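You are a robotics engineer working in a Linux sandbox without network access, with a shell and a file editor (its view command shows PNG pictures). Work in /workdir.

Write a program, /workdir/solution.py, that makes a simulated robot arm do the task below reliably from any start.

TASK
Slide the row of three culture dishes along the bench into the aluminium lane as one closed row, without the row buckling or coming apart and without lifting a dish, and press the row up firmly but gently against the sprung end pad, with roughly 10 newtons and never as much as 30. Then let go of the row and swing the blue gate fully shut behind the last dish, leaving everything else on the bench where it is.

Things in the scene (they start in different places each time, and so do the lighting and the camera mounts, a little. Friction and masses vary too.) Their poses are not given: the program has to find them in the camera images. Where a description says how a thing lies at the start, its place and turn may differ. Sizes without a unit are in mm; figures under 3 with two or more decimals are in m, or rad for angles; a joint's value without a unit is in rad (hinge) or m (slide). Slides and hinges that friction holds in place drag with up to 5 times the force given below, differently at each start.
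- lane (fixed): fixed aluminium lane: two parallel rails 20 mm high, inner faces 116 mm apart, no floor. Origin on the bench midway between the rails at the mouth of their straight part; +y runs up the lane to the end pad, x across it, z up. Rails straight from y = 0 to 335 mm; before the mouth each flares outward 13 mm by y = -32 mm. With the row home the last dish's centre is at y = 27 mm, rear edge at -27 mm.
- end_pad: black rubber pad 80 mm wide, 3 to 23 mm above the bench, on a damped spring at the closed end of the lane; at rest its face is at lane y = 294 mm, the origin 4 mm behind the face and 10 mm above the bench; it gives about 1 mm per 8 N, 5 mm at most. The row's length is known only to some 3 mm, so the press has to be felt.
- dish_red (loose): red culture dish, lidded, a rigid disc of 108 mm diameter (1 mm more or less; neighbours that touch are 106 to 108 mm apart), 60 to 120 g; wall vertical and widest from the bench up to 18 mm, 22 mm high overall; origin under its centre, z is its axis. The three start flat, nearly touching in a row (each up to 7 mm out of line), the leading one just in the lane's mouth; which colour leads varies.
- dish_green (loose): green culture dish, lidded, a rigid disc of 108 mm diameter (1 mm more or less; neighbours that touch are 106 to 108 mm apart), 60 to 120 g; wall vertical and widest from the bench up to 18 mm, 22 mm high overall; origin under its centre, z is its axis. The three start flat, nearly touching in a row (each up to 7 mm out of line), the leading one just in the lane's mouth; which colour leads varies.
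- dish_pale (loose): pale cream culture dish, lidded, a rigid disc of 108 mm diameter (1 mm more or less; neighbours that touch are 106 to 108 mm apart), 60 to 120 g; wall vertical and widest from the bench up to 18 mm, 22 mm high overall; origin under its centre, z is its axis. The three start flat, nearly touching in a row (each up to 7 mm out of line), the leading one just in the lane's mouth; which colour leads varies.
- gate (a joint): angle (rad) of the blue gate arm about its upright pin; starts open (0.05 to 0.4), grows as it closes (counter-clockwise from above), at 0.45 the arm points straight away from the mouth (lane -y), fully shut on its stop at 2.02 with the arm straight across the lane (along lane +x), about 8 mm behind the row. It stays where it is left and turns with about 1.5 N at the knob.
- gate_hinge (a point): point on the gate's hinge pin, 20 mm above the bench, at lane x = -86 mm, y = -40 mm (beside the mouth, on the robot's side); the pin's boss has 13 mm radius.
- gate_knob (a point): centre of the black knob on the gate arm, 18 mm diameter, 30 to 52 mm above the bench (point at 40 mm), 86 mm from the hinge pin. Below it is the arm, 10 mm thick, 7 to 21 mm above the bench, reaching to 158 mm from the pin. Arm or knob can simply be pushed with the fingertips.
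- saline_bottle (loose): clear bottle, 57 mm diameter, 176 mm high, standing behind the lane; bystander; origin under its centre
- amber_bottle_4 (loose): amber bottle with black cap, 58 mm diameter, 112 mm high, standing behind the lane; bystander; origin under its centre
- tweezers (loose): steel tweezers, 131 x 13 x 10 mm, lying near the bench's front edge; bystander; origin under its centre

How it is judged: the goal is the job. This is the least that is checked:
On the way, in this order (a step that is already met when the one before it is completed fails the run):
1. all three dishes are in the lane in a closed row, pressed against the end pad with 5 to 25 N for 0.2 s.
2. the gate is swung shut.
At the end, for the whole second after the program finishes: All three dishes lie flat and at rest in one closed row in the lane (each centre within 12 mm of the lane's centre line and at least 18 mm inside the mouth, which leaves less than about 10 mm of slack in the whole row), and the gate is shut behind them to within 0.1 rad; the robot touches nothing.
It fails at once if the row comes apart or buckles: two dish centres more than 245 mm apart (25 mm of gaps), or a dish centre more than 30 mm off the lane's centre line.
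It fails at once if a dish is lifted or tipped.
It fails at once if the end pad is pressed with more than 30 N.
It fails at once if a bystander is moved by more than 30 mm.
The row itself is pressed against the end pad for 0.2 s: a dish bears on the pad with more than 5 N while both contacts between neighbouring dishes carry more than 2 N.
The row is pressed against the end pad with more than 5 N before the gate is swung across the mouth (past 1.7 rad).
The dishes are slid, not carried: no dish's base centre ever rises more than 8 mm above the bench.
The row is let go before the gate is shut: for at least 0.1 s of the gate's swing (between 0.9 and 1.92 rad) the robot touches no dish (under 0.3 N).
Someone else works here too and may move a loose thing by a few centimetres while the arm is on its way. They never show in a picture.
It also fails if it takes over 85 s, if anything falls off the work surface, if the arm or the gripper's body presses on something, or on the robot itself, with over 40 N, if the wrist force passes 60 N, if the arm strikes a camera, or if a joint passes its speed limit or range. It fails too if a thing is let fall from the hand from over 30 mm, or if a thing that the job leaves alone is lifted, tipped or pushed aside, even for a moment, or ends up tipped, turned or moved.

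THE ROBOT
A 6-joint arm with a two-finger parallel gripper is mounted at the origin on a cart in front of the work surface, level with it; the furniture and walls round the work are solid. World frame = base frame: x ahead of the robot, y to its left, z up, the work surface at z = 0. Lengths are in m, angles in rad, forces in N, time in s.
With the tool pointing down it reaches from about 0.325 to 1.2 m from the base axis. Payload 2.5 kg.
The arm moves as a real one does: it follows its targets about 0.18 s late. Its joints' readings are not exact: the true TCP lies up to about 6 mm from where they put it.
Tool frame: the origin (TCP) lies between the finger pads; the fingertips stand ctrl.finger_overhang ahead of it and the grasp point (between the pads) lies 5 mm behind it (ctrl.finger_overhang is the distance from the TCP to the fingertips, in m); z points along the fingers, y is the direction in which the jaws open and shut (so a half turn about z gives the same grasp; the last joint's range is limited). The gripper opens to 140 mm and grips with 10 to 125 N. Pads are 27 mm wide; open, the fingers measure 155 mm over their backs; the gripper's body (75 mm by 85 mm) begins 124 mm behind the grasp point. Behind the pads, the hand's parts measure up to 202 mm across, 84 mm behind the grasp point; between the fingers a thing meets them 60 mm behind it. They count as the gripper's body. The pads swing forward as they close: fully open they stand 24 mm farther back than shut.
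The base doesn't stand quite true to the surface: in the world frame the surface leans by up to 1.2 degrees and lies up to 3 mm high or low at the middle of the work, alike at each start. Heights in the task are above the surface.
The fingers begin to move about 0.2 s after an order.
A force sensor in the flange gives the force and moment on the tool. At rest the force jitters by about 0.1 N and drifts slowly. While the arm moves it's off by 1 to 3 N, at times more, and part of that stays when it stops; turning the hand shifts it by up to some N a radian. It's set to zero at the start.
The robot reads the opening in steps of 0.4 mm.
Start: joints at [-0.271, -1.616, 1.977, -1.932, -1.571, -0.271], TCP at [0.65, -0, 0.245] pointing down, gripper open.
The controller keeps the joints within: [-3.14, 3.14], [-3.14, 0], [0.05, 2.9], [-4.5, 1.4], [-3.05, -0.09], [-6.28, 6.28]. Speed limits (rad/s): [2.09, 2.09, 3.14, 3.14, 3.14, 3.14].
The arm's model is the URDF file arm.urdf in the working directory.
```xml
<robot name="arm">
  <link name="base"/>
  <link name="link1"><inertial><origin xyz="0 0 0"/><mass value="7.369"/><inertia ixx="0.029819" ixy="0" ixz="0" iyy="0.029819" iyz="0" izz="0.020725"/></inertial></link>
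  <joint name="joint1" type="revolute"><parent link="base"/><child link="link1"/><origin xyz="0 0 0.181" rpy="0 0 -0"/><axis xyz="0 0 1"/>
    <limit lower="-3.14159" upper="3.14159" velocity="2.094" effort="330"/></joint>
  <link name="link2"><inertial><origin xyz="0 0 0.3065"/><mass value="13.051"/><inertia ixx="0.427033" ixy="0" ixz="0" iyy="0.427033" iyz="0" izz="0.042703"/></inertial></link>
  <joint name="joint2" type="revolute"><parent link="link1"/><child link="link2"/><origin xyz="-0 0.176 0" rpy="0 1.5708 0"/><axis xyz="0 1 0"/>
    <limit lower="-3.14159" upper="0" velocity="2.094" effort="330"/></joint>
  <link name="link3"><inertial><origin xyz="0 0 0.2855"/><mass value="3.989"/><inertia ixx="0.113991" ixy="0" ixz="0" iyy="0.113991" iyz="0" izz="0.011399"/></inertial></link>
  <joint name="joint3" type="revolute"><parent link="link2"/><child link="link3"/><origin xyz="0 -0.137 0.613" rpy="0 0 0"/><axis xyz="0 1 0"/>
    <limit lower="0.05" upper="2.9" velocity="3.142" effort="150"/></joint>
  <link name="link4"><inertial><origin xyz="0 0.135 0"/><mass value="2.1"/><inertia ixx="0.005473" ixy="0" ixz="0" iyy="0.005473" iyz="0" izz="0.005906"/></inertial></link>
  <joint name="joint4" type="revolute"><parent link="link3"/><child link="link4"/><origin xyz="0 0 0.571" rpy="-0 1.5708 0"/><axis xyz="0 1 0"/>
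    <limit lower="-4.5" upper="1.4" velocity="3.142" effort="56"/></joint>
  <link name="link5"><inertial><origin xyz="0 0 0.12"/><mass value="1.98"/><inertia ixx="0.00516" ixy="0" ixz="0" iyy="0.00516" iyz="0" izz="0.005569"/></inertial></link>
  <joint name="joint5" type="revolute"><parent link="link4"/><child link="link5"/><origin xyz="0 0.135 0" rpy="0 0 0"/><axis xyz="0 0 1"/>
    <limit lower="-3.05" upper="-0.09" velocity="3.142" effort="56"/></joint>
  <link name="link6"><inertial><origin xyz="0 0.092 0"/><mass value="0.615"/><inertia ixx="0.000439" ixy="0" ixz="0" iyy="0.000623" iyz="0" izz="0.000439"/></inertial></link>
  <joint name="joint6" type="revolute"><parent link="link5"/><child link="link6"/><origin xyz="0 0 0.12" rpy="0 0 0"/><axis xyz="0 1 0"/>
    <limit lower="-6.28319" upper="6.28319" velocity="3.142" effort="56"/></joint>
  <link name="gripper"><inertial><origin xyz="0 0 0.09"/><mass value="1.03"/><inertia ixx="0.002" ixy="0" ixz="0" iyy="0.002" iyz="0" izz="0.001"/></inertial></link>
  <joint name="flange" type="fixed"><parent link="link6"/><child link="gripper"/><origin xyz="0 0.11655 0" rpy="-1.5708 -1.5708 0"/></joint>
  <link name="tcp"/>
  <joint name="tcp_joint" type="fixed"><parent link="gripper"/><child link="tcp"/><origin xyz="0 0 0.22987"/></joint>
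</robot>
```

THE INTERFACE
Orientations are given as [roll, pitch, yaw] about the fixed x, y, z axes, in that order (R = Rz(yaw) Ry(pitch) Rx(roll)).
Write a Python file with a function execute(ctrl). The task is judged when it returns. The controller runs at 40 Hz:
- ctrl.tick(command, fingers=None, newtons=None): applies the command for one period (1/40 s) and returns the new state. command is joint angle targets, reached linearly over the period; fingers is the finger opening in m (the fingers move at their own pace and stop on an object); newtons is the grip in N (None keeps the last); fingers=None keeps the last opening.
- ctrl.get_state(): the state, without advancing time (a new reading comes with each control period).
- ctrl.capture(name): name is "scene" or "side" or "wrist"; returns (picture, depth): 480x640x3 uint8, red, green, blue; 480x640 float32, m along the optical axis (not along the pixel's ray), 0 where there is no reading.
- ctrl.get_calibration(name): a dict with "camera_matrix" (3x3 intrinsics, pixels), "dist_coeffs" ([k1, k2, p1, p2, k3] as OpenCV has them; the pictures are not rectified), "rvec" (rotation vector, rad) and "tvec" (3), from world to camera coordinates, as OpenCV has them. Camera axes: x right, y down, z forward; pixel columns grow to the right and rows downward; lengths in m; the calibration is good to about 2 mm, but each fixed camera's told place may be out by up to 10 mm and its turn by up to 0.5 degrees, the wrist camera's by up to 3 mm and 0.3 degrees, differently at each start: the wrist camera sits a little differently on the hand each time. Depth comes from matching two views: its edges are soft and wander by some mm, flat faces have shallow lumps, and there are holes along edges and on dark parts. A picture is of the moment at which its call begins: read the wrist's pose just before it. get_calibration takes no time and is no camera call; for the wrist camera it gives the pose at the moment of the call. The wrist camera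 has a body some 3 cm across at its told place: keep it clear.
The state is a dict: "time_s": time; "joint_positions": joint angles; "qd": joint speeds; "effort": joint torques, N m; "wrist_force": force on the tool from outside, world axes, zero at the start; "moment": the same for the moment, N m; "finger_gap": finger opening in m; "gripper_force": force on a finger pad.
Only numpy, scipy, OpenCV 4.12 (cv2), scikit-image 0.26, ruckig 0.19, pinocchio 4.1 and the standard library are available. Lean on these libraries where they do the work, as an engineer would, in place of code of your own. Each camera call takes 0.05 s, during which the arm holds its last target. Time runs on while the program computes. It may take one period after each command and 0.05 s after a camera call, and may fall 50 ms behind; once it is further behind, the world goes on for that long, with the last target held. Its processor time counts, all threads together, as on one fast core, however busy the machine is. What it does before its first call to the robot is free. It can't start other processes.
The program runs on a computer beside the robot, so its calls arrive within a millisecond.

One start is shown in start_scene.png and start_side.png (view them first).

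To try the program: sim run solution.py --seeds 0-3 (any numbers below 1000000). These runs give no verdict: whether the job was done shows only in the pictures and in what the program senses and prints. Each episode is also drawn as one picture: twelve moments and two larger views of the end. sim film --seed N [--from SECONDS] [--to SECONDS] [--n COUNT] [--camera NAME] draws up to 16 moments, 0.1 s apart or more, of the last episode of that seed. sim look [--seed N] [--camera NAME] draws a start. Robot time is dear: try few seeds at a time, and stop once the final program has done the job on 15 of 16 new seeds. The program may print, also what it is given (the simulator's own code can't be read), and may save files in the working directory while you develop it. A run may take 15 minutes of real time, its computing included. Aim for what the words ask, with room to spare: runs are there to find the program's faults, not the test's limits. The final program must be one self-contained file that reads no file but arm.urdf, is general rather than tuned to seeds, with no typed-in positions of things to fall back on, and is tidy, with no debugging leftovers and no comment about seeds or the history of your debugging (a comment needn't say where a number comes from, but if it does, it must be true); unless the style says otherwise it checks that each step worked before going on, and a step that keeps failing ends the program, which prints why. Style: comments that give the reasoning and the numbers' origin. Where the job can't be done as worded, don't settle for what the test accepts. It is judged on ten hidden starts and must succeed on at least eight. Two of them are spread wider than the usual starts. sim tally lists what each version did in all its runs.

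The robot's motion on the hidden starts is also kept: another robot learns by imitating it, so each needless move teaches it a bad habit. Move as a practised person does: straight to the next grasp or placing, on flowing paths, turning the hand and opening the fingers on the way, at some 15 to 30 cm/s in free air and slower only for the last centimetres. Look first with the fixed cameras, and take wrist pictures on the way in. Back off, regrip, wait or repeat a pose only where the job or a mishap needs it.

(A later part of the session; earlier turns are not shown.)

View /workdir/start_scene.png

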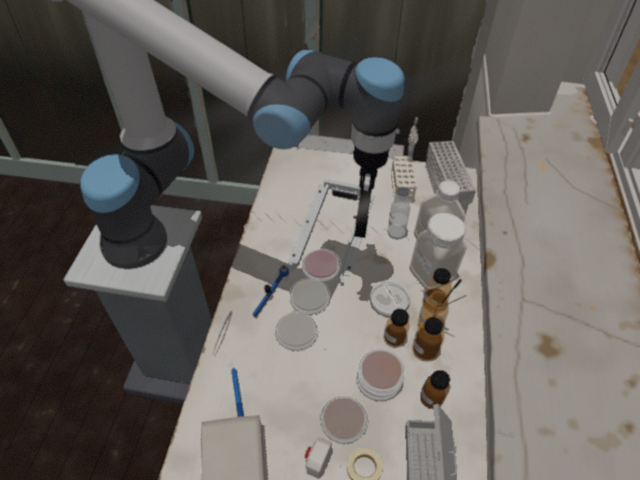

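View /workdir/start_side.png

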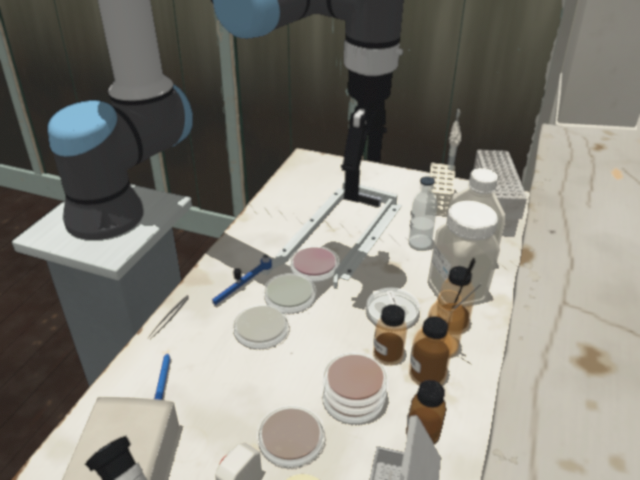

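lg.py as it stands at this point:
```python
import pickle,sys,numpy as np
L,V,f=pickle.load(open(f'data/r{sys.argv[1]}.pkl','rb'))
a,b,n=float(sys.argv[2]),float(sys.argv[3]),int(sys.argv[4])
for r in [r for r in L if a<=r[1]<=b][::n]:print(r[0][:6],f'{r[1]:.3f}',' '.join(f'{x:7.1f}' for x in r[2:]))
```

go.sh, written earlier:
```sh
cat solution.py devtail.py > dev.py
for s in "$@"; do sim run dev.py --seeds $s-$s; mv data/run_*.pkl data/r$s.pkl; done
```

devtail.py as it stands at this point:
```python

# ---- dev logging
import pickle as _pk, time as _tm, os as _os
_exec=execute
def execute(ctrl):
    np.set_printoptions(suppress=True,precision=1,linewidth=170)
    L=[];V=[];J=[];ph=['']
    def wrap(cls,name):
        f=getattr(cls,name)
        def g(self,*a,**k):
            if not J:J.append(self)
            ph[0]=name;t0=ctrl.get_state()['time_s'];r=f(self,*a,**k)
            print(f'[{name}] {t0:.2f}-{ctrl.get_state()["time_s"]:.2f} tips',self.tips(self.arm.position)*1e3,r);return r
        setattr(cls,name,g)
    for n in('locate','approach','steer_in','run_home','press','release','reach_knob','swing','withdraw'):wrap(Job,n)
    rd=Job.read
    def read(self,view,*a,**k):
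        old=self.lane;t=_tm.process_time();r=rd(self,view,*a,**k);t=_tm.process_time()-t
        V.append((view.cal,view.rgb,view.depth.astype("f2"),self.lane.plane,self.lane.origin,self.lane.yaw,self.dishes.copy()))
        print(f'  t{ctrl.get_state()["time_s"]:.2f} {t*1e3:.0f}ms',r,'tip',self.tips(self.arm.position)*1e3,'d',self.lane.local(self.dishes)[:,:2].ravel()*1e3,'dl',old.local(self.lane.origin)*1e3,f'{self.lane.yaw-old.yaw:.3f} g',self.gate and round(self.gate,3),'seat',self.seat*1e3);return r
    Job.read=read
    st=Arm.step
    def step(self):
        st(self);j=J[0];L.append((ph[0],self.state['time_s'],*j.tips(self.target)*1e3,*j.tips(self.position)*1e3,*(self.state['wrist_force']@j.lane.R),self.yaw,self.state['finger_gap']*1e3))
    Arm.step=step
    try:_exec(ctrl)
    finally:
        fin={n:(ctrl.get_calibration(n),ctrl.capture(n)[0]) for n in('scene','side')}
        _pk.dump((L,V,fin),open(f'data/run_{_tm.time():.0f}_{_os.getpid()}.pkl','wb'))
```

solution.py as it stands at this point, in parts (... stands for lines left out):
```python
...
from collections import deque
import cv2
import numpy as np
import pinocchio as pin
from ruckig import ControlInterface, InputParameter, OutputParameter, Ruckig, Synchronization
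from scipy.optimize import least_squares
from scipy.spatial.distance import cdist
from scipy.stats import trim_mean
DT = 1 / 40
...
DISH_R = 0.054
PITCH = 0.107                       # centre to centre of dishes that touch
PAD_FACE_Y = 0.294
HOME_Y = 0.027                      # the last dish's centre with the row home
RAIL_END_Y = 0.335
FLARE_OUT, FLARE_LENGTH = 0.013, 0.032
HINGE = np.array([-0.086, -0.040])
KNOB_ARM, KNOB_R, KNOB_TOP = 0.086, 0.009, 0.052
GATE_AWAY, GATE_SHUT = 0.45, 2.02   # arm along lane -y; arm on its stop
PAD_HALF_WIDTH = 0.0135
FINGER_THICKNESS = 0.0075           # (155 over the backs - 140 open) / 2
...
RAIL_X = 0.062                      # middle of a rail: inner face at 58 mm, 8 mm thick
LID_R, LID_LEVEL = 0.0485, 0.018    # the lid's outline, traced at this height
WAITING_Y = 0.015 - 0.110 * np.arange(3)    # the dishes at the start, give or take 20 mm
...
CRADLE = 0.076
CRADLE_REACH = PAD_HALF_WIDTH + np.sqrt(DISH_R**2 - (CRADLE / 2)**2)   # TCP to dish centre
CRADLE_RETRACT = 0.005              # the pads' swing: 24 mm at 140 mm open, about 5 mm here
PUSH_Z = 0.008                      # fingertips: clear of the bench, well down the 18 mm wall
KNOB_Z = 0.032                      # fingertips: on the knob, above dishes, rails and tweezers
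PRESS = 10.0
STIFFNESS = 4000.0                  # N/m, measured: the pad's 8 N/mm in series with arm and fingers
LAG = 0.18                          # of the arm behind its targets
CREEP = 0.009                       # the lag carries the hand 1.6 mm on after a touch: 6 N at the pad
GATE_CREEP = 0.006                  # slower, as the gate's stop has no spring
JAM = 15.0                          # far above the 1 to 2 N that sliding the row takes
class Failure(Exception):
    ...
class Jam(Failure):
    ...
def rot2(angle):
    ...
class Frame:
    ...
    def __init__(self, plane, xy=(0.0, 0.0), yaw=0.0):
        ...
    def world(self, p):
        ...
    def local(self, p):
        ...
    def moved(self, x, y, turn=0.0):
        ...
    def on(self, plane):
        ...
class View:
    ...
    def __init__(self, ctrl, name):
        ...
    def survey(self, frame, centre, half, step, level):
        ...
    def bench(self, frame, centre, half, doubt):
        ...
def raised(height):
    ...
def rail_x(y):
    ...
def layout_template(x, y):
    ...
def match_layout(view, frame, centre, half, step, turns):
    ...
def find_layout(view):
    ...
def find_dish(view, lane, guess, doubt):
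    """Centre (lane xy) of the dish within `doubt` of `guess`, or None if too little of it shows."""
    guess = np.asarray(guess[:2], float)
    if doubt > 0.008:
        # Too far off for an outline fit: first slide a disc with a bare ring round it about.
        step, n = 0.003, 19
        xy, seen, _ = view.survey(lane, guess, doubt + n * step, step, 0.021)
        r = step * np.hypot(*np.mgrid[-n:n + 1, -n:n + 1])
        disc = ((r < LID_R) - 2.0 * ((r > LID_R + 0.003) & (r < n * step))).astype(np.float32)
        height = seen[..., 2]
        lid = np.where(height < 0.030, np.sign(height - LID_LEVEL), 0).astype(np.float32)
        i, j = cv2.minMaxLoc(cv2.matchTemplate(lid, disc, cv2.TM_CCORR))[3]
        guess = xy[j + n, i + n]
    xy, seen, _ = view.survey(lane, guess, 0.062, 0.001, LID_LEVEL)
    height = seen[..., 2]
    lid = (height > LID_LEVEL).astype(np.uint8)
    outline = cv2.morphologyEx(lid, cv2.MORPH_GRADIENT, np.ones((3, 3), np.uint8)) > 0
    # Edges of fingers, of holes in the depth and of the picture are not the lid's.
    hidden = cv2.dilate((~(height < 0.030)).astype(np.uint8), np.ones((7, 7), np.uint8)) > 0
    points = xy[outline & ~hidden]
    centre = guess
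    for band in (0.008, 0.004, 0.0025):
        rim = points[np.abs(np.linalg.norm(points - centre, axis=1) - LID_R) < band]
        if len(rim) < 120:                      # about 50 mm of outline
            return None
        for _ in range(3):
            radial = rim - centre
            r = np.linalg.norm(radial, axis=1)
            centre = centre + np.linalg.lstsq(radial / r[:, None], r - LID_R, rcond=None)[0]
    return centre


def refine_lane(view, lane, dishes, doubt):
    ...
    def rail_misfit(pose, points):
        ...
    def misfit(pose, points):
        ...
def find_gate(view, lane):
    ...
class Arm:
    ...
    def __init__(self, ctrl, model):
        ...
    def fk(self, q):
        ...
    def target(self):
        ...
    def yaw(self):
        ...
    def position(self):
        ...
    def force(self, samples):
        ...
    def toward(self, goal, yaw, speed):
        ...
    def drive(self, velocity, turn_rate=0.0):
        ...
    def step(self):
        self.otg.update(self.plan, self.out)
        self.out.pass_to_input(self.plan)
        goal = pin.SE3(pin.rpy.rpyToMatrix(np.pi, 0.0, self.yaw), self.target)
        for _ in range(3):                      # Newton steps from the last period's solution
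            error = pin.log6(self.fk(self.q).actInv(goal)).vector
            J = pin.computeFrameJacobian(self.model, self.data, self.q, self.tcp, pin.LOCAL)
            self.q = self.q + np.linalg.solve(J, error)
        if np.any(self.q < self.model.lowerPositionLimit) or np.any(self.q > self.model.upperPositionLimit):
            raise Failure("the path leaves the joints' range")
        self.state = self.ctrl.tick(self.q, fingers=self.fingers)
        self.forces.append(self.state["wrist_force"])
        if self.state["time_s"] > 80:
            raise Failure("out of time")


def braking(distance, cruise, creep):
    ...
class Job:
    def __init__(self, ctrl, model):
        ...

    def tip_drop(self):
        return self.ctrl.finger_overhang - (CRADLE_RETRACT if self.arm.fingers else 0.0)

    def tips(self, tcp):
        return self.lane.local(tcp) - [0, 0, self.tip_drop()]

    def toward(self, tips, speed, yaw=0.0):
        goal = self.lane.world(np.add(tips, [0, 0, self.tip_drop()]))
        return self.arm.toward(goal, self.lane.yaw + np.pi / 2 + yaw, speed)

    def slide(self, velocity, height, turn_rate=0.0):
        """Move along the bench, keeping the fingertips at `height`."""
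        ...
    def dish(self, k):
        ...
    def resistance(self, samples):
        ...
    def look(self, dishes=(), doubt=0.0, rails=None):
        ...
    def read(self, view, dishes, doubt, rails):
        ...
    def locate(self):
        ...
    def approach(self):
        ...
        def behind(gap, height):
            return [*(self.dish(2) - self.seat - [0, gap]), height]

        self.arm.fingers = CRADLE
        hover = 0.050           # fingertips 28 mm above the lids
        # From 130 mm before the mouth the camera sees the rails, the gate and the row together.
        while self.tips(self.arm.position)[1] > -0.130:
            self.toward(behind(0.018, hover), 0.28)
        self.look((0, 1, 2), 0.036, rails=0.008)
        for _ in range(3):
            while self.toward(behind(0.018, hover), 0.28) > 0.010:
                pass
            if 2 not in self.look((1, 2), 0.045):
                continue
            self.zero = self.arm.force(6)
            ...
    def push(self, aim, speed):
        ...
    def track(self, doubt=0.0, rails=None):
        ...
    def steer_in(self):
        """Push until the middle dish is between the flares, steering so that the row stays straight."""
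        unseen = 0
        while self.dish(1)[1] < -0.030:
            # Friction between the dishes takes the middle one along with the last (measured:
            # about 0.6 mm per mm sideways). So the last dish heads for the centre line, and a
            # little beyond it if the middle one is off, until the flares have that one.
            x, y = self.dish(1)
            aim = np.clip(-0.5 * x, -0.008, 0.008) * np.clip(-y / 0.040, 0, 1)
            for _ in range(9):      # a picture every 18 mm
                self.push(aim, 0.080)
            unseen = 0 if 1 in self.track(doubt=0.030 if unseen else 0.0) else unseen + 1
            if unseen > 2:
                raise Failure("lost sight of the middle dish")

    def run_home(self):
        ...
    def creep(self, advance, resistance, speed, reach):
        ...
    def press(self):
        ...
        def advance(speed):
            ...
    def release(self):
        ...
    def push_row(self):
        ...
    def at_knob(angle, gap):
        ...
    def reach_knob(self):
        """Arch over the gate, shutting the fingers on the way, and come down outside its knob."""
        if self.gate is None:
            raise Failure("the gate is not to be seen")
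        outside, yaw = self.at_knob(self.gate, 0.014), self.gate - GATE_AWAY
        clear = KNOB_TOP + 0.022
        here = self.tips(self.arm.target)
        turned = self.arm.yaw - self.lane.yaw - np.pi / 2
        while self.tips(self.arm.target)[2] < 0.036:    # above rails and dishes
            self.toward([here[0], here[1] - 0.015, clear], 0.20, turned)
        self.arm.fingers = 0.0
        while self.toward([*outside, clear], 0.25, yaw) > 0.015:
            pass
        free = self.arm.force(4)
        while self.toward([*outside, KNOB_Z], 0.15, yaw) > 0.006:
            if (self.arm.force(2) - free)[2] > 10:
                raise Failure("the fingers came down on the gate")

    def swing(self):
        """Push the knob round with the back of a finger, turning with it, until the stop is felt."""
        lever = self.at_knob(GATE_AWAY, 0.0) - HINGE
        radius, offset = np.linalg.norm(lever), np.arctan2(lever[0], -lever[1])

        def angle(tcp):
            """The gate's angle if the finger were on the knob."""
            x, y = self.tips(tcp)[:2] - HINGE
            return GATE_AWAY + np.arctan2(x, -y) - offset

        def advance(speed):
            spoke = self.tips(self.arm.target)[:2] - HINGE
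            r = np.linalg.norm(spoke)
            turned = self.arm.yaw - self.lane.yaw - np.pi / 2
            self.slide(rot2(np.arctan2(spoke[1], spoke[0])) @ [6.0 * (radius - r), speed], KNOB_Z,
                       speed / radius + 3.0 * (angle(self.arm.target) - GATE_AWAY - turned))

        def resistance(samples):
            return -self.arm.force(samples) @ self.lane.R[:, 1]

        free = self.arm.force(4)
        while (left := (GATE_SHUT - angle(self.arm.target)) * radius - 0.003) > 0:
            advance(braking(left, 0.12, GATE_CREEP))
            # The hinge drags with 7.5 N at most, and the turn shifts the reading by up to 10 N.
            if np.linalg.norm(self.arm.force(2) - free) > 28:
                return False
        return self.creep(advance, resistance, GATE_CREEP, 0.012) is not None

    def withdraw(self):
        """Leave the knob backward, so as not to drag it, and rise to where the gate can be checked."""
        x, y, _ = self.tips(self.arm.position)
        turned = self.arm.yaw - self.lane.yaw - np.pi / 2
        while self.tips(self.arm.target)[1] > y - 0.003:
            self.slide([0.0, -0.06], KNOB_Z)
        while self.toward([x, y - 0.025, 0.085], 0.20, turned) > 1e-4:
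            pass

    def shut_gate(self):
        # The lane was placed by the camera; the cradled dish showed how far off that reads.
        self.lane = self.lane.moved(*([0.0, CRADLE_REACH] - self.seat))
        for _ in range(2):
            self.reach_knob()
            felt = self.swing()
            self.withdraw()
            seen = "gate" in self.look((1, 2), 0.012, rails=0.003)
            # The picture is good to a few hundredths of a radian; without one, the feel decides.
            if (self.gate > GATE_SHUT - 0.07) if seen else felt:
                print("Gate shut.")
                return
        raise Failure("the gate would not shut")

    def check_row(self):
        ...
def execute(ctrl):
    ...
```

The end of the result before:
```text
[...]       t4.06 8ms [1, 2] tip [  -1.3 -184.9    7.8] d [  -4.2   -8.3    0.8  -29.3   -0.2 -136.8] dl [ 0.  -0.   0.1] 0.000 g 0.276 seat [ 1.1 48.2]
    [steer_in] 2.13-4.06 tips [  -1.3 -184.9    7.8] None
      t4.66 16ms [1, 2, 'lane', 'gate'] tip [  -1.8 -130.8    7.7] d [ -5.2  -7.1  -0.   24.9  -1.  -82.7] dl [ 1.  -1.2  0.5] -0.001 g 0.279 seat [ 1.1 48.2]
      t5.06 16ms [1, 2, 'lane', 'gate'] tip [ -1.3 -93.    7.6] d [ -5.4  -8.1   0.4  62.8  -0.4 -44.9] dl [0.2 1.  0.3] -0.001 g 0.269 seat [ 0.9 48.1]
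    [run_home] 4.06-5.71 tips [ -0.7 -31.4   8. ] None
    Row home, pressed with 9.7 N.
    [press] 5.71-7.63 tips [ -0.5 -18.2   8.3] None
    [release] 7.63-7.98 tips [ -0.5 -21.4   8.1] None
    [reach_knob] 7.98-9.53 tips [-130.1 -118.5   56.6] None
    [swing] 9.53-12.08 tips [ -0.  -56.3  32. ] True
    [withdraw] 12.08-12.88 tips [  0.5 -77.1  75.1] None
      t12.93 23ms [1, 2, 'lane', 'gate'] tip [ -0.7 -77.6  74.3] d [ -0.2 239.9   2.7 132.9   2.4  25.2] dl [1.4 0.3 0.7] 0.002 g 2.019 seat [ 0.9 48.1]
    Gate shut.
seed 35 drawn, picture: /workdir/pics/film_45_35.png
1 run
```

```bash
cd /workdir; cat > pol.py <<'E'
import numpy as np
rng=np.random.default_rng(0)
def trial(pol,w,mu,x1,x2,x3,y2):
    c=x3;mx=0;h=[x2]*30;lag=x3;g,yend=pol;n=0;m=x2;ym=y2
    while y2<-32:
        if n%18==0:m=h[-1]
        n+=1
        c+=np.clip((np.clip(g*m,-8,8)-c)/max(yend-y2-12,12),-1/3,1/3);d=(c-lag)/12;lag+=d
        t1=(x2-lag)/107;t2=(x2-x1)/107
        free=2*t1+t2;stick=w[0]*d+w[1]*t1+w[2]*t2
        x2+=free+np.clip(stick-free,-2*mu,2*mu);y2+=1;h.append(x2)
    return abs(x2)
st=[]
for _ in range(300):
    x1=rng.uniform(-4,4);x2=x1+rng.uniform(-9,9);st.append((x1,x2,x2+rng.uniform(-9,9),rng.uniform(-120,-75)))
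for pol in [(g,y) for g in(.5,0,-.5,-1) for y in(-200,-40,-10,20)]:
    print(pol,[np.percentile([trial(pol,w,mu,*s) for s in st],[50,90,100]).round(0).tolist() for w,mu in(((.6,.58,.84),.5),((.5,1,.5),.4),((.5,1,.5),.15),((.3,1,.8),.15))])
E
python pol.py; python lg.py 29 11.2 12.6 2
```

```text
(0.5, -200) [[8.0, 19.0, 30.0], [8.0, 18.0, 28.0], [8.0, 18.0, 28.0], [9.0, 20.0, 32.0]]
(0.5, -40) [[8.0, 19.0, 29.0], [8.0, 18.0, 28.0], [8.0, 18.0, 28.0], [9.0, 20.0, 32.0]]
(0.5, -10) [[8.0, 18.0, 28.0], [7.0, 18.0, 27.0], [7.0, 18.0, 27.0], [9.0, 20.0, 32.0]]
(0.5, 20) [[8.0, 17.0, 27.0], [7.0, 17.0, 27.0], [7.0, 17.0, 27.0], [9.0, 20.0, 32.0]]
(0, -200) [[6.0, 15.0, 24.0], [7.0, 16.0, 25.0], [7.0, 16.0, 25.0], [9.0, 20.0, 32.0]]
(0, -40) [[6.0, 15.0, 24.0], [7.0, 16.0, 25.0], [7.0, 16.0, 25.0], [9.0, 20.0, 32.0]]
(0, -10) [[6.0, 15.0, 24.0], [7.0, 16.0, 25.0], [7.0, 16.0, 26.0], [9.0, 19.0, 32.0]]
(0, 20) [[7.0, 16.0, 24.0], [7.0, 16.0, 25.0], [7.0, 16.0, 26.0], [9.0, 19.0, 32.0]]
(-0.5, -200) [[5.0, 12.0, 19.0], [6.0, 14.0, 23.0], [6.0, 14.0, 25.0], [9.0, 19.0, 35.0]]
(-0.5, -40) [[5.0, 12.0, 19.0], [6.0, 14.0, 22.0], [6.0, 14.0, 25.0], [8.0, 19.0, 34.0]]
(-0.5, -10) [[5.0, 13.0, 20.0], [6.0, 14.0, 23.0], [6.0, 14.0, 25.0], [8.0, 19.0, 33.0]]
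(-0.5, 20) [[6.0, 14.0, 21.0], [6.0, 15.0, 24.0], [6.0, 15.0, 25.0], [8.0, 19.0, 33.0]]
(-1, -200) [[4.0, 10.0, 17.0], [5.0, 13.0, 23.0], [5.0, 13.0, 24.0], [8.0, 20.0, 35.0]]
(-1, -40) [[4.0, 10.0, 18.0], [5.0, 13.0, 22.0], [5.0, 13.0, 25.0], [8.0, 19.0, 34.0]]
(-1, -10) [[5.0, 11.0, 19.0], [6.0, 14.0, 23.0], [6.0, 14.0, 25.0], [8.0, 19.0, 33.0]]
(-1, 20) [[5.0, 13.0, 21.0], [6.0, 14.0, 24.0], [6.0, 14.0, 25.0], [8.0, 19.0, 33.0]]
swing 11.200   -10.1   -85.2    32.0   -23.5  -100.8    31.8   -13.0    -6.1     0.1     2.7    -0.0
swing 11.250    -7.2   -79.9    32.0   -19.5   -96.5    31.8   -13.6    -6.7     0.7     2.8    -0.0
swing 11.300    -4.8   -74.7    32.0   -15.8   -91.8    31.8   -12.9    -7.4     0.6     2.9    -0.0
swing 11.350    -3.0   -70.3    32.0   -12.4   -86.9    31.8   -11.4    -7.7     1.1     2.9    -0.0
swing 11.400    -2.0   -67.0    32.0    -9.5   -82.0    31.8   -11.2    -7.8     0.2     3.0    -0.0
swing 11.450    -1.5   -64.6    32.0    -7.0   -77.4    31.9   -10.1    -8.8     0.1     3.0    -0.0
swing 11.500    -1.2   -62.9    32.0    -5.1   -73.4    31.9   -10.3    -8.8     0.1     3.0    -0.0
swing 11.550    -1.0   -61.7    32.0    -3.8   -69.9    31.9   -10.7    -8.3     0.1     3.0    -0.0
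swing 11.600    -0.8   -60.9    32.0    -2.8   -67.2    31.9   -10.4    -8.7     0.3     3.1    -0.0
swing 11.650    -0.7   -60.2    32.0    -2.2   -65.1    31.9   -10.5    -8.4    -0.3     3.1    -0.0
swing 11.700    -0.6   -59.8    32.0    -1.7   -63.4    31.9   -10.2    -9.3     0.5     3.1    -0.0
swing 11.750    -0.6   -59.4    32.0    -1.4   -62.2    31.9   -10.0    -8.5     0.3     3.1    -0.0
swing 11.800    -0.5   -59.1    32.0    -1.2   -61.2    31.9   -10.0    -8.5    -0.1     3.1    -0.0
swing 11.850    -0.5   -58.8    32.0    -1.0   -60.5    31.9   -10.2    -8.8    -0.4     3.1    -0.0
swing 11.900    -0.4   -58.5    32.0    -0.9   -60.0    31.9   -10.3    -8.8    -0.1     3.1    -0.0
swing 11.950    -0.3   -58.2    32.0    -0.8   -59.5    31.9    -9.6    -8.8    -0.1     3.1    -0.0
swing 12.000    -0.3   -57.9    32.0    -0.7   -59.2    31.9    -9.5    -8.8     0.0     3.1    -0.0
swing 12.050    -0.2   -57.6    32.0    -0.6   -58.8    31.9    -9.4    -8.5     0.0     3.1    -0.0
swing 12.100    -0.2   -57.3    32.0    -0.6   -58.5    31.9    -9.4    -8.6    -0.1     3.1    -0.0
swing 12.150    -0.1   -57.0    32.0    -0.5   -58.2    31.9   -10.1   -10.4    -0.0     3.1    -0.0
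swing 12.200    -0.0   -56.8    32.0    -0.5   -58.0    31.9   -10.8   -12.8     0.1     3.1    -0.0
withdr 12.250    -0.1   -56.6    32.0    -0.4   -57.9    31.9   -11.3   -15.2     0.1     3.1    -0.0
withdr 12.300    -0.3   -57.5    32.1    -0.4   -57.8    31.9   -11.6   -16.8    -0.2     3.1    -0.0
withdr 12.350    -0.3   -59.8    32.1    -0.4   -57.8    31.9   -11.2   -16.6    -0.7     3.1    -0.0
withdr 12.400    -0.3   -62.8    32.1    -0.4   -58.2    31.9   -10.1   -12.1    -0.7     3.1    -0.0
withdr 12.450    -0.3   -65.4    32.6    -0.4   -58.9    32.0    -7.9    -6.6     0.3     3.1    -0.0
withdr 12.500    -0.4   -67.2    34.6    -0.3   -60.5    32.1    -8.0    -6.3     0.1     3.1    -0.0
withdr 12.550    -0.4   -68.9    38.3    -0.4   -62.4    32.5    -8.2    -6.7    -0.6     3.1    -0.0
withdr 12.600    -0.4   -70.6    43.8    -0.5   -64.3    33.7    -7.8    -6.8    -1.3     3.1    -0.0
```

```bash
cd /workdir; python - <<'E'
s=open('solution.py').read()
def R(a,b,n=1):
    global s
    assert s.count(a)==n,a
    s=s.replace(a,b)
R('''        unseen = 0
''','''        x, y = self.dish(2)
        while self.tips(self.arm.target)[1] + self.seat[1] < y + 0.007:
            self.push(x, 0.080)     # straight on at first, to seat the dish and close the gaps
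        self.track()
        unseen = 0
''')
R("-0.5 * x","-0.6 * x")
R('''        for _ in range(3):
            while self.toward(behind''','''        for _ in range(4):
            while self.toward(behind''')
R('''            if 2 not in self.look((1, 2), 0.045):
                continue
''','''            expected = self.dish(2)
            if 2 not in self.look((1, 2), 0.045) or np.linalg.norm(self.dish(2) - expected) > 0.012:
                continue        # not seen, or moved: get above the right place before going down
''')
R('''    def toward(self, tips, speed''','''    def turned(self):
        return self.arm.yaw - self.lane.yaw - np.pi / 2

    def toward(self, tips, speed''')
R('''        here = self.tips(self.arm.target)
        turned = self.arm.yaw - self.lane.yaw - np.pi / 2
''','''        here, turned = self.tips(self.arm.target), self.turned()
''')
R('''            turned = self.arm.yaw - self.lane.yaw - np.pi / 2
            self.slide(rot2''','''            self.slide(rot2''')
R("GATE_AWAY - turned))","GATE_AWAY - self.turned()))")
R('''                raise Failure("the fingers came down on the gate")
''','''                return False
        return True
''')
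R('''and come down outside its knob."""''','''and come down outside its knob.

        Returns False if the fingers land on something.
        """''')
R('''until the stop is felt."""''','''onto the stop.

        Returns whether the stop was felt.
        """''')
a=s.index('        x, y, _ = self.tips(self.arm.position)');b=s.index('    def shut_gate')
s=s[:a]+'''        start, turned = self.tips(self.arm.position), self.turned()
        back = rot2(turned) @ [-1.0, 0.0]
        while (self.tips(self.arm.target) - start)[:2] @ back < 0.003:
            self.slide(0.06 * back, start[2])
        while self.toward([*(start[:2] + 0.025 * back), 0.085], 0.20, turned) > 1e-4:
            pass

'''+s[b:]
R('''            self.reach_knob()
            felt = self.swing()
''','''            felt = self.reach_knob() and self.swing()
''')
R('''        for _ in range(2):
            felt''','''        for _ in range(3):
            felt''')
open('solution.py','w').write(s)
t=open('devtail.py').read()
t=t.replace("    st=Arm.step","""    first={};vi=View.__init__
    def init(self,c,n):
        vi(self,c,n);first.setdefault(n,self.rgb)
    View.__init__=init
    st=Arm.step""").replace("(L,V,fin)","(L,V,(first,fin))")
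open('devtail.py','w').write(t)
E
bash go.sh 29 20 37 25 41 32 | grep -E "seed|peaks|Row|Gate|Stop|\[1, 2|swing" | sed -E 's/ dl .* g / g /' ; cat > df.py <<'E'
import pickle,sys,numpy as np,cv2
o=[]
for s in sys.argv[1:]:
    L,V,(a,b)=pickle.load(open(f'data/r{s}.pkl','rb'))
    A=cv2.cvtColor(a['side'],cv2.COLOR_RGB2GRAY);B=cv2.cvtColor(b['side'][1],cv2.COLOR_RGB2GRAY)
    o.append(np.dstack([B,B,A]))
cv2.imwrite('o.png',np.vstack([np.hstack(o[:3]),np.hstack(o[3:])]))
E
python df.py 29 20 37 25 41 32
```

View /workdir/o.png

```text
seed 29: ran (14.25 s, 0.07 s of it while the program computed)
  peaks (forces smoothed over 0.04 s; joint_speed as a share of its limit): {'wrist_N': 10.04, 'joint_speed': 0.69}
      t1.70 12ms [1, 2] tip [  14.  -267.    76.9] d [  -4.9   -8.8   -9.4 -119.2   -4.3 -229.4] g 0.088 seat [ 0.  51.9]
      t2.62 8ms [1, 2] tip [  -4.3 -284.5    8.7] d [  -4.9   -8.8   -9.2 -119.1   -4.5 -228.8] g 0.088 seat [ 0.  51.9]
      t2.90 7ms [1, 2] tip [  -3.1 -267.4    8. ] d [  -4.9   -8.8   -9.  -111.7   -3.2 -219.6] g 0.088 seat [ 0.  51.9]
      t3.17 8ms [1, 2] tip [   1.9 -249.5    7.9] d [  -4.9   -8.8   -8.1  -94.2    2.  -201.4] g 0.088 seat [-0.  49.4]
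      t3.45 8ms [1, 2] tip [   4.5 -231.5    7.9] d [  -4.9   -8.8   -8.8  -76.8    4.7 -183.6] g 0.088 seat [ 0.1 48.6]
      t3.73 4ms [1, 2] tip [   5.  -213.4    7.9] d [  -4.9   -8.8  -11.7  -59.4    5.  -165.5] g 0.088 seat [ 0.1 48.2]
      t4.00 8ms [1, 2] tip [   5.7 -195.4    7.8] d [  -4.9   -8.8  -14.6  -42.1    5.7 -147.5] g 0.088 seat [ 0. 48.]
      t4.28 8ms [1, 2] tip [   7.1 -177.5    7.9] d [  -4.9   -8.8  -10.1  -23.4    7.2 -129.5] g 0.088 seat [ 0.  47.9]
      t4.80 20ms [1, 2, 'lane', 'gate'] tip [   1.1 -132.     7.7] d [ -5.5  -8.   -5.   23.7   1.4 -84. ] g 0.072 seat [ 0.1 47.9]
      t5.22 20ms [1, 2, 'lane', 'gate'] tip [ -0.3 -92.1   7.7] d [ -5.6  -9.4  -4.3  63.2  -0.1 -44.5] g 0.074 seat [ 0.2 48. ]
    Row home, pressed with 9.1 N.
    [swing] 9.57-12.00 tips [ -0.4 -57.9  31.9] True
      t12.85 27ms [1, 2, 'lane', 'gate'] tip [ -0.9 -77.6  74.9] d [ -1.7 240.4  -3.  134.6   1.6  26.7] g 2.013 seat [ 0.2 47.8]
    Gate shut.
seed 29 drawn, picture: /workdir/pics/film_46_29.png
seed 20: ran (14.37 s, 0.05 s of it while the program computed)
  peaks (forces smoothed over 0.04 s; joint_speed as a share of its limit): {'wrist_N': 11.36, 'joint_speed': 0.67}
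      t1.50 12ms [1, 2] tip [  17.6 -264.9   81.2] d [  -2.6   -6.     7.4 -117.4    8.3 -227.2] g 0.062 seat [ 0.  51.9]
      t2.42 8ms [1, 2] tip [   8.2 -282.2    8.6] d [  -2.6   -6.     8.1 -116.6    8.5 -226.4] g 0.062 seat [ 0.  51.9]
      t2.70 4ms [1, 2] tip [   7.4 -264.9    7.9] d [  -2.6   -6.     7.5 -108.4    7.  -215.4] g 0.062 seat [ 0.  51.9]
      t2.98 4ms [1, 2] tip [   2.2 -247.     7.8] d [  -2.6   -6.     4.9  -90.4    1.9 -197.3] g 0.062 seat [-0.2 50.5]
      t3.25 8ms [1, 2] tip [  -1.9 -228.9    7.7] d [  -2.6   -6.     2.6  -72.9   -2.3 -179.4] g 0.062 seat [-0.3 50. ]
      t3.52 8ms [1, 2] tip [  -2.1 -210.9    7.7] d [  -2.6   -6.     2.6  -54.7   -2.5 -161.4] g 0.062 seat [-0.3 49.7]
      t3.80 8ms [1, 2] tip [  -1.4 -192.9    7.7] d [  -2.6   -6.     3.1  -36.2   -1.6 -143.4] g 0.062 seat [-0.3 49.6]
      t4.08 8ms [1, 2] tip [  -1.2 -174.9    7.7] d [  -2.6   -6.     4.1  -18.2   -1.7 -125.4] g 0.062 seat [-0.3 49.6]
      t4.58 20ms [1, 2, 'lane', 'gate'] tip [  -1.2 -132.6    7.6] d [ -4.   -5.7   3.1  24.   -1.8 -83.1] g 0.069 seat [-0.4 49.5]
      t4.97 16ms [1, 2, 'lane', 'gate'] tip [  0.3 -94.6   7.5] d [ -3.8  -6.3   3.3  62.2  -0.1 -45. ] g 0.072 seat [-0.5 49.5]
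    Row home, pressed with 9.4 N.
    [swing] 9.57-12.12 tips [ -0.4 -57.2  31.8] True
      t12.97 24ms [1, 2, 'lane', 'gate'] tip [  0.8 -77.3  74.9] d [  0.3 242.3   4.4 134.3   1.9  27. ] g 2.01 seat [-0.5 49.6]
    Gate shut.
seed 20 drawn, picture: /workdir/pics/film_47_20.png
seed 37: ran (14.23 s, 0.06 s of it while the program computed)
  peaks (forces smoothed over 0.04 s; joint_speed as a share of its limit): {'wrist_N': 13.41, 'joint_speed': 0.7}
      t2.03 12ms [1, 2] tip [   1.9 -247.6   73.7] d [  -2.5   10.7   -9.7  -99.5  -16.1 -209.3] g 0.313 seat [ 0.  51.9]
      t2.93 8ms [1, 2] tip [ -16.3 -264.2    8.8] d [  -2.5   10.7   -9.9  -99.7  -16.  -208.9] g 0.313 seat [ 0.  51.9]
      t3.21 8ms [1, 2] tip [ -15.  -247.     8.1] d [  -2.5   10.7   -9.6  -90.7  -15.6 -197.6] g 0.313 seat [ 0.  51.9]
      t3.48 8ms [1, 2] tip [  -9.8 -229.     8. ] d [  -2.5   10.7   -7.2  -72.8  -10.4 -179.6] g 0.313 seat [-0.4 50.4]
      t3.76 4ms [1, 2] tip [  -3.8 -211.     8. ] d [  -2.5   10.7   -4.9  -54.4   -4.5 -161.8] g 0.313 seat [-0.5 49.8]
      t4.03 8ms [1, 2] tip [   1.4 -193.     7.9] d [  -2.5   10.7   -3.3  -36.3    0.8 -143.8] g 0.313 seat [-0.6 49.4]
      t4.31 8ms [1, 2] tip [   2.9 -175.     8. ] d [  -2.5   10.7   -1.9  -18.1    2.3 -125.7] g 0.313 seat [-0.6 49.3]
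      t4.81 20ms [1, 2, 'lane', 'gate'] tip [   2.4 -132.4    7.9] d [ -1.3  11.2  -1.3  24.5   1.7 -83.1] g 0.322 seat [-0.6 49.3]
      t5.21 16ms [1, 2, 'lane', 'gate'] tip [  1.2 -94.9   7.8] d [ -1.3  10.1  -1.8  61.9   0.7 -45.7] g 0.318 seat [-0.6 49.3]
    Row home, pressed with 9.5 N.
    [swing] 9.66-11.98 tips [ -0.4 -57.6  32. ] True
      t12.83 23ms [1, 2, 'lane', 'gate'] tip [  0.9 -76.4  74.9] d [  0.4 243.   -0.8 135.5   3.3  26.9] g 2.017 seat [-0.5 49.2]
    Gate shut.
seed 37 drawn, picture: /workdir/pics/film_48_37.png
seed 25: ran (14.3 s, 0.12 s of it while the program computed)
  peaks (forces smoothed over 0.04 s; joint_speed as a share of its limit): {'wrist_N': 13.5, 'joint_speed': 0.68}
      t1.75 8ms [1, 2] tip [   9.7 -260.9   76.8] d [  -5.1   -0.9   -6.  -114.    -3.7 -224.5] g 0.334 seat [ 0.  51.9]
      t2.67 8ms [1, 2] tip [  -3.8 -279.5    8.3] d [  -5.1   -0.9   -5.6 -114.5   -3.6 -224.1] g 0.334 seat [ 0.  51.9]
      t2.95 8ms [1, 2] tip [  -2.6 -262.4    7.7] d [  -5.1   -0.9   -6.3 -106.2   -5.  -213.4] g 0.334 seat [ 0.  51.9]
      t3.23 4ms [1, 2] tip [   2.  -244.5    7.7] d [  -5.1   -0.9   -6.5  -88.6   -0.7 -195.3] g 0.334 seat [-1.5 50.2]
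      t3.50 7ms [1, 2] tip [   4.8 -226.5    7.8] d [  -5.1   -0.9   -6.   -70.7    2.2 -177.3] g 0.334 seat [-2.2 49.6]
      t3.77 8ms [1, 2] tip [   5.8 -208.4    7.8] d [  -5.1   -0.9   -5.9  -52.6    3.3 -159.2] g 0.334 seat [-2.4 49.3]
      t4.05 8ms [1, 2] tip [   6.  -190.4    7.8] d [  -5.1   -0.9   -5.9  -34.6    3.4 -141.3] g 0.334 seat [-2.5 49.3]
      t4.33 4ms [1, 2] tip [   5.9 -172.4    7.8] d [  -5.1   -0.9   -6.   -16.9    3.4 -123.5] g 0.334 seat [-2.5 49.2]
      t4.80 20ms [1, 2, 'lane', 'gate'] tip [   2.9 -130.6    7.8] d [ -5.1   1.7  -2.8  25.3   0.7 -81.6] g 0.341 seat [-2.5 49. ]
      t5.20 22ms [1, 2, 'lane', 'gate'] tip [  2.3 -93.    7.8] d [ -5.2   0.8  -2.5  62.7  -0.1 -43.9] g 0.339 seat [-2.3 49. ]
    Row home, pressed with 9.4 N.
    [swing] 9.70-12.05 tips [ -0.6 -57.4  31.8] True
      t12.90 20ms [1, 2, 'lane', 'gate'] tip [ -0.1 -75.2  75.3] d [ -4.3 244.9  -2.3 136.5   2.1  28.7] g 2.02 seat [-2.3 49. ]
    Gate shut.
seed 25 drawn, picture: /workdir/pics/film_49_25.png
seed 41: ran (14.14 s, 0.07 s of it while the program computed)
  peaks (forces smoothed over 0.04 s; joint_speed as a share of its limit): {'wrist_N': 14.67, 'joint_speed': 0.68}
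      t1.69 8ms [1, 2] tip [  10.2 -251.1   79.8] d [   1.6    6.2    1.5 -102.9    2.6 -213. ] g 0.337 seat [ 0.  51.9]
      t2.59 4ms [1, 2] tip [   2.4 -269.5    9. ] d [   1.6    6.2    2.3 -102.4    2.1 -212. ] g 0.337 seat [ 0.  51.9]
      t2.87 8ms [1, 2] tip [   1.8 -252.7    7.9] d [   1.6    6.2    1.4  -93.9    2.  -201.7] g 0.337 seat [ 0.  51.9]
      t3.14 4ms [1, 2] tip [  -0.3 -234.7    7.9] d [   1.6    6.2    0.3  -76.     0.  -183.8] g 0.337 seat [ 0.1 51.3]
      t3.42 4ms [1, 2] tip [  -0.5 -216.7    7.8] d [   1.6    6.2   -0.2  -58.2   -0.3 -166. ] g 0.337 seat [ 0.2 51.1]
      t3.69 8ms [1, 2] tip [  -0.2 -198.7    7.8] d [   1.6    6.2   -0.8  -39.9    0.1 -147.9] g 0.337 seat [ 0.3 50.9]
      t3.97 9ms [1, 2] tip [   0.1 -180.7    7.8] d [   1.6    6.2   -2.   -21.9    0.3 -129.9] g 0.337 seat [ 0.3 50.9]
      t4.52 20ms [1, 2, 'lane', 'gate'] tip [   0.7 -134.3    7.6] d [  2.2   5.1  -2.   24.5   1.  -83.6] g 0.344 seat [ 0.2 50.8]
      t4.92 16ms [1, 2, 'lane', 'gate'] tip [  0.1 -96.3   7.5] d [  2.2   4.5  -2.9  62.5   0.5 -45.4] g 0.34 seat [ 0.2 50.8]
    Row home, pressed with 9.3 N.
    [swing] 9.44-11.89 tips [ -0.4 -56.9  31.9] True
      t12.74 24ms [1, 2, 'lane', 'gate'] tip [  2.1 -76.9  74.9] d [  1.6 242.8  -3.7 135.6   2.1  26.6] g 2.022 seat [ 0.3 50.8]
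    Gate shut.
seed 41 drawn, picture: /workdir/pics/film_50_41.png
seed 32: ran (13.65 s, 0.07 s of it while the program computed)
  peaks (forces smoothed over 0.04 s; joint_speed as a share of its limit): {'wrist_N': 11.25, 'joint_speed': 0.65}
      t1.43 8ms [1, 2] tip [  27.7 -231.1   80.5] d [   0.9   35.7    4.6  -76.7    6.9 -186.6] g 0.11 seat [ 0.  51.9]
      t2.35 4ms [1, 2] tip [   6.8 -241.8    9. ] d [   0.9   35.7    5.6  -77.2    6.7 -186.3] g 0.11 seat [ 0.  51.9]
      t2.62 8ms [1, 2] tip [   6.  -224.6    8.2] d [   0.9   35.7    4.5  -67.8    5.3 -174.2] g 0.11 seat [ 0.  51.9]
      t2.90 8ms [1, 2] tip [   1.2 -206.6    8. ] d [   0.9   35.7    1.5  -49.6    0.6 -156.4] g 0.11 seat [-0.4 51. ]
      t3.17 8ms [1, 2] tip [  -1.  -188.6    7.9] d [   0.9   35.7   -0.8  -31.8   -1.6 -138.4] g 0.11 seat [-0.5 50.5]
      t3.45 8ms [1, 2] tip [  -0.1 -170.6    7.8] d [   0.9   35.7   -0.8  -13.9   -0.7 -120.6] g 0.11 seat [-0.6 50.3]
      t3.90 16ms [1, 2, 'lane', 'gate'] tip [   3.4 -132.6    7.7] d [  2.9  37.1   0.8  24.1   2.6 -82.3] g 0.114 seat [-0.6 50.2]
      t4.30 16ms [1, 2, 'lane', 'gate'] tip [  1.9 -95.3   7.7] d [  2.9  35.9  -0.3  61.5   1.2 -45.1] g 0.108 seat [-0.7 50.2]
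    Row home, pressed with 9.6 N.
    [swing] 8.85-11.40 tips [ -0.3 -57.1  31.8] True
      t12.25 20ms [1, 2, 'lane', 'gate'] tip [  1.6 -76.3  74.7] d [  0.5 244.2   0.2 134.5   2.2  26.8] g 2.018 seat [-0.7 50.2]
    Gate shut.
seed 32 drawn, picture: /workdir/pics/film_51_32.png
```

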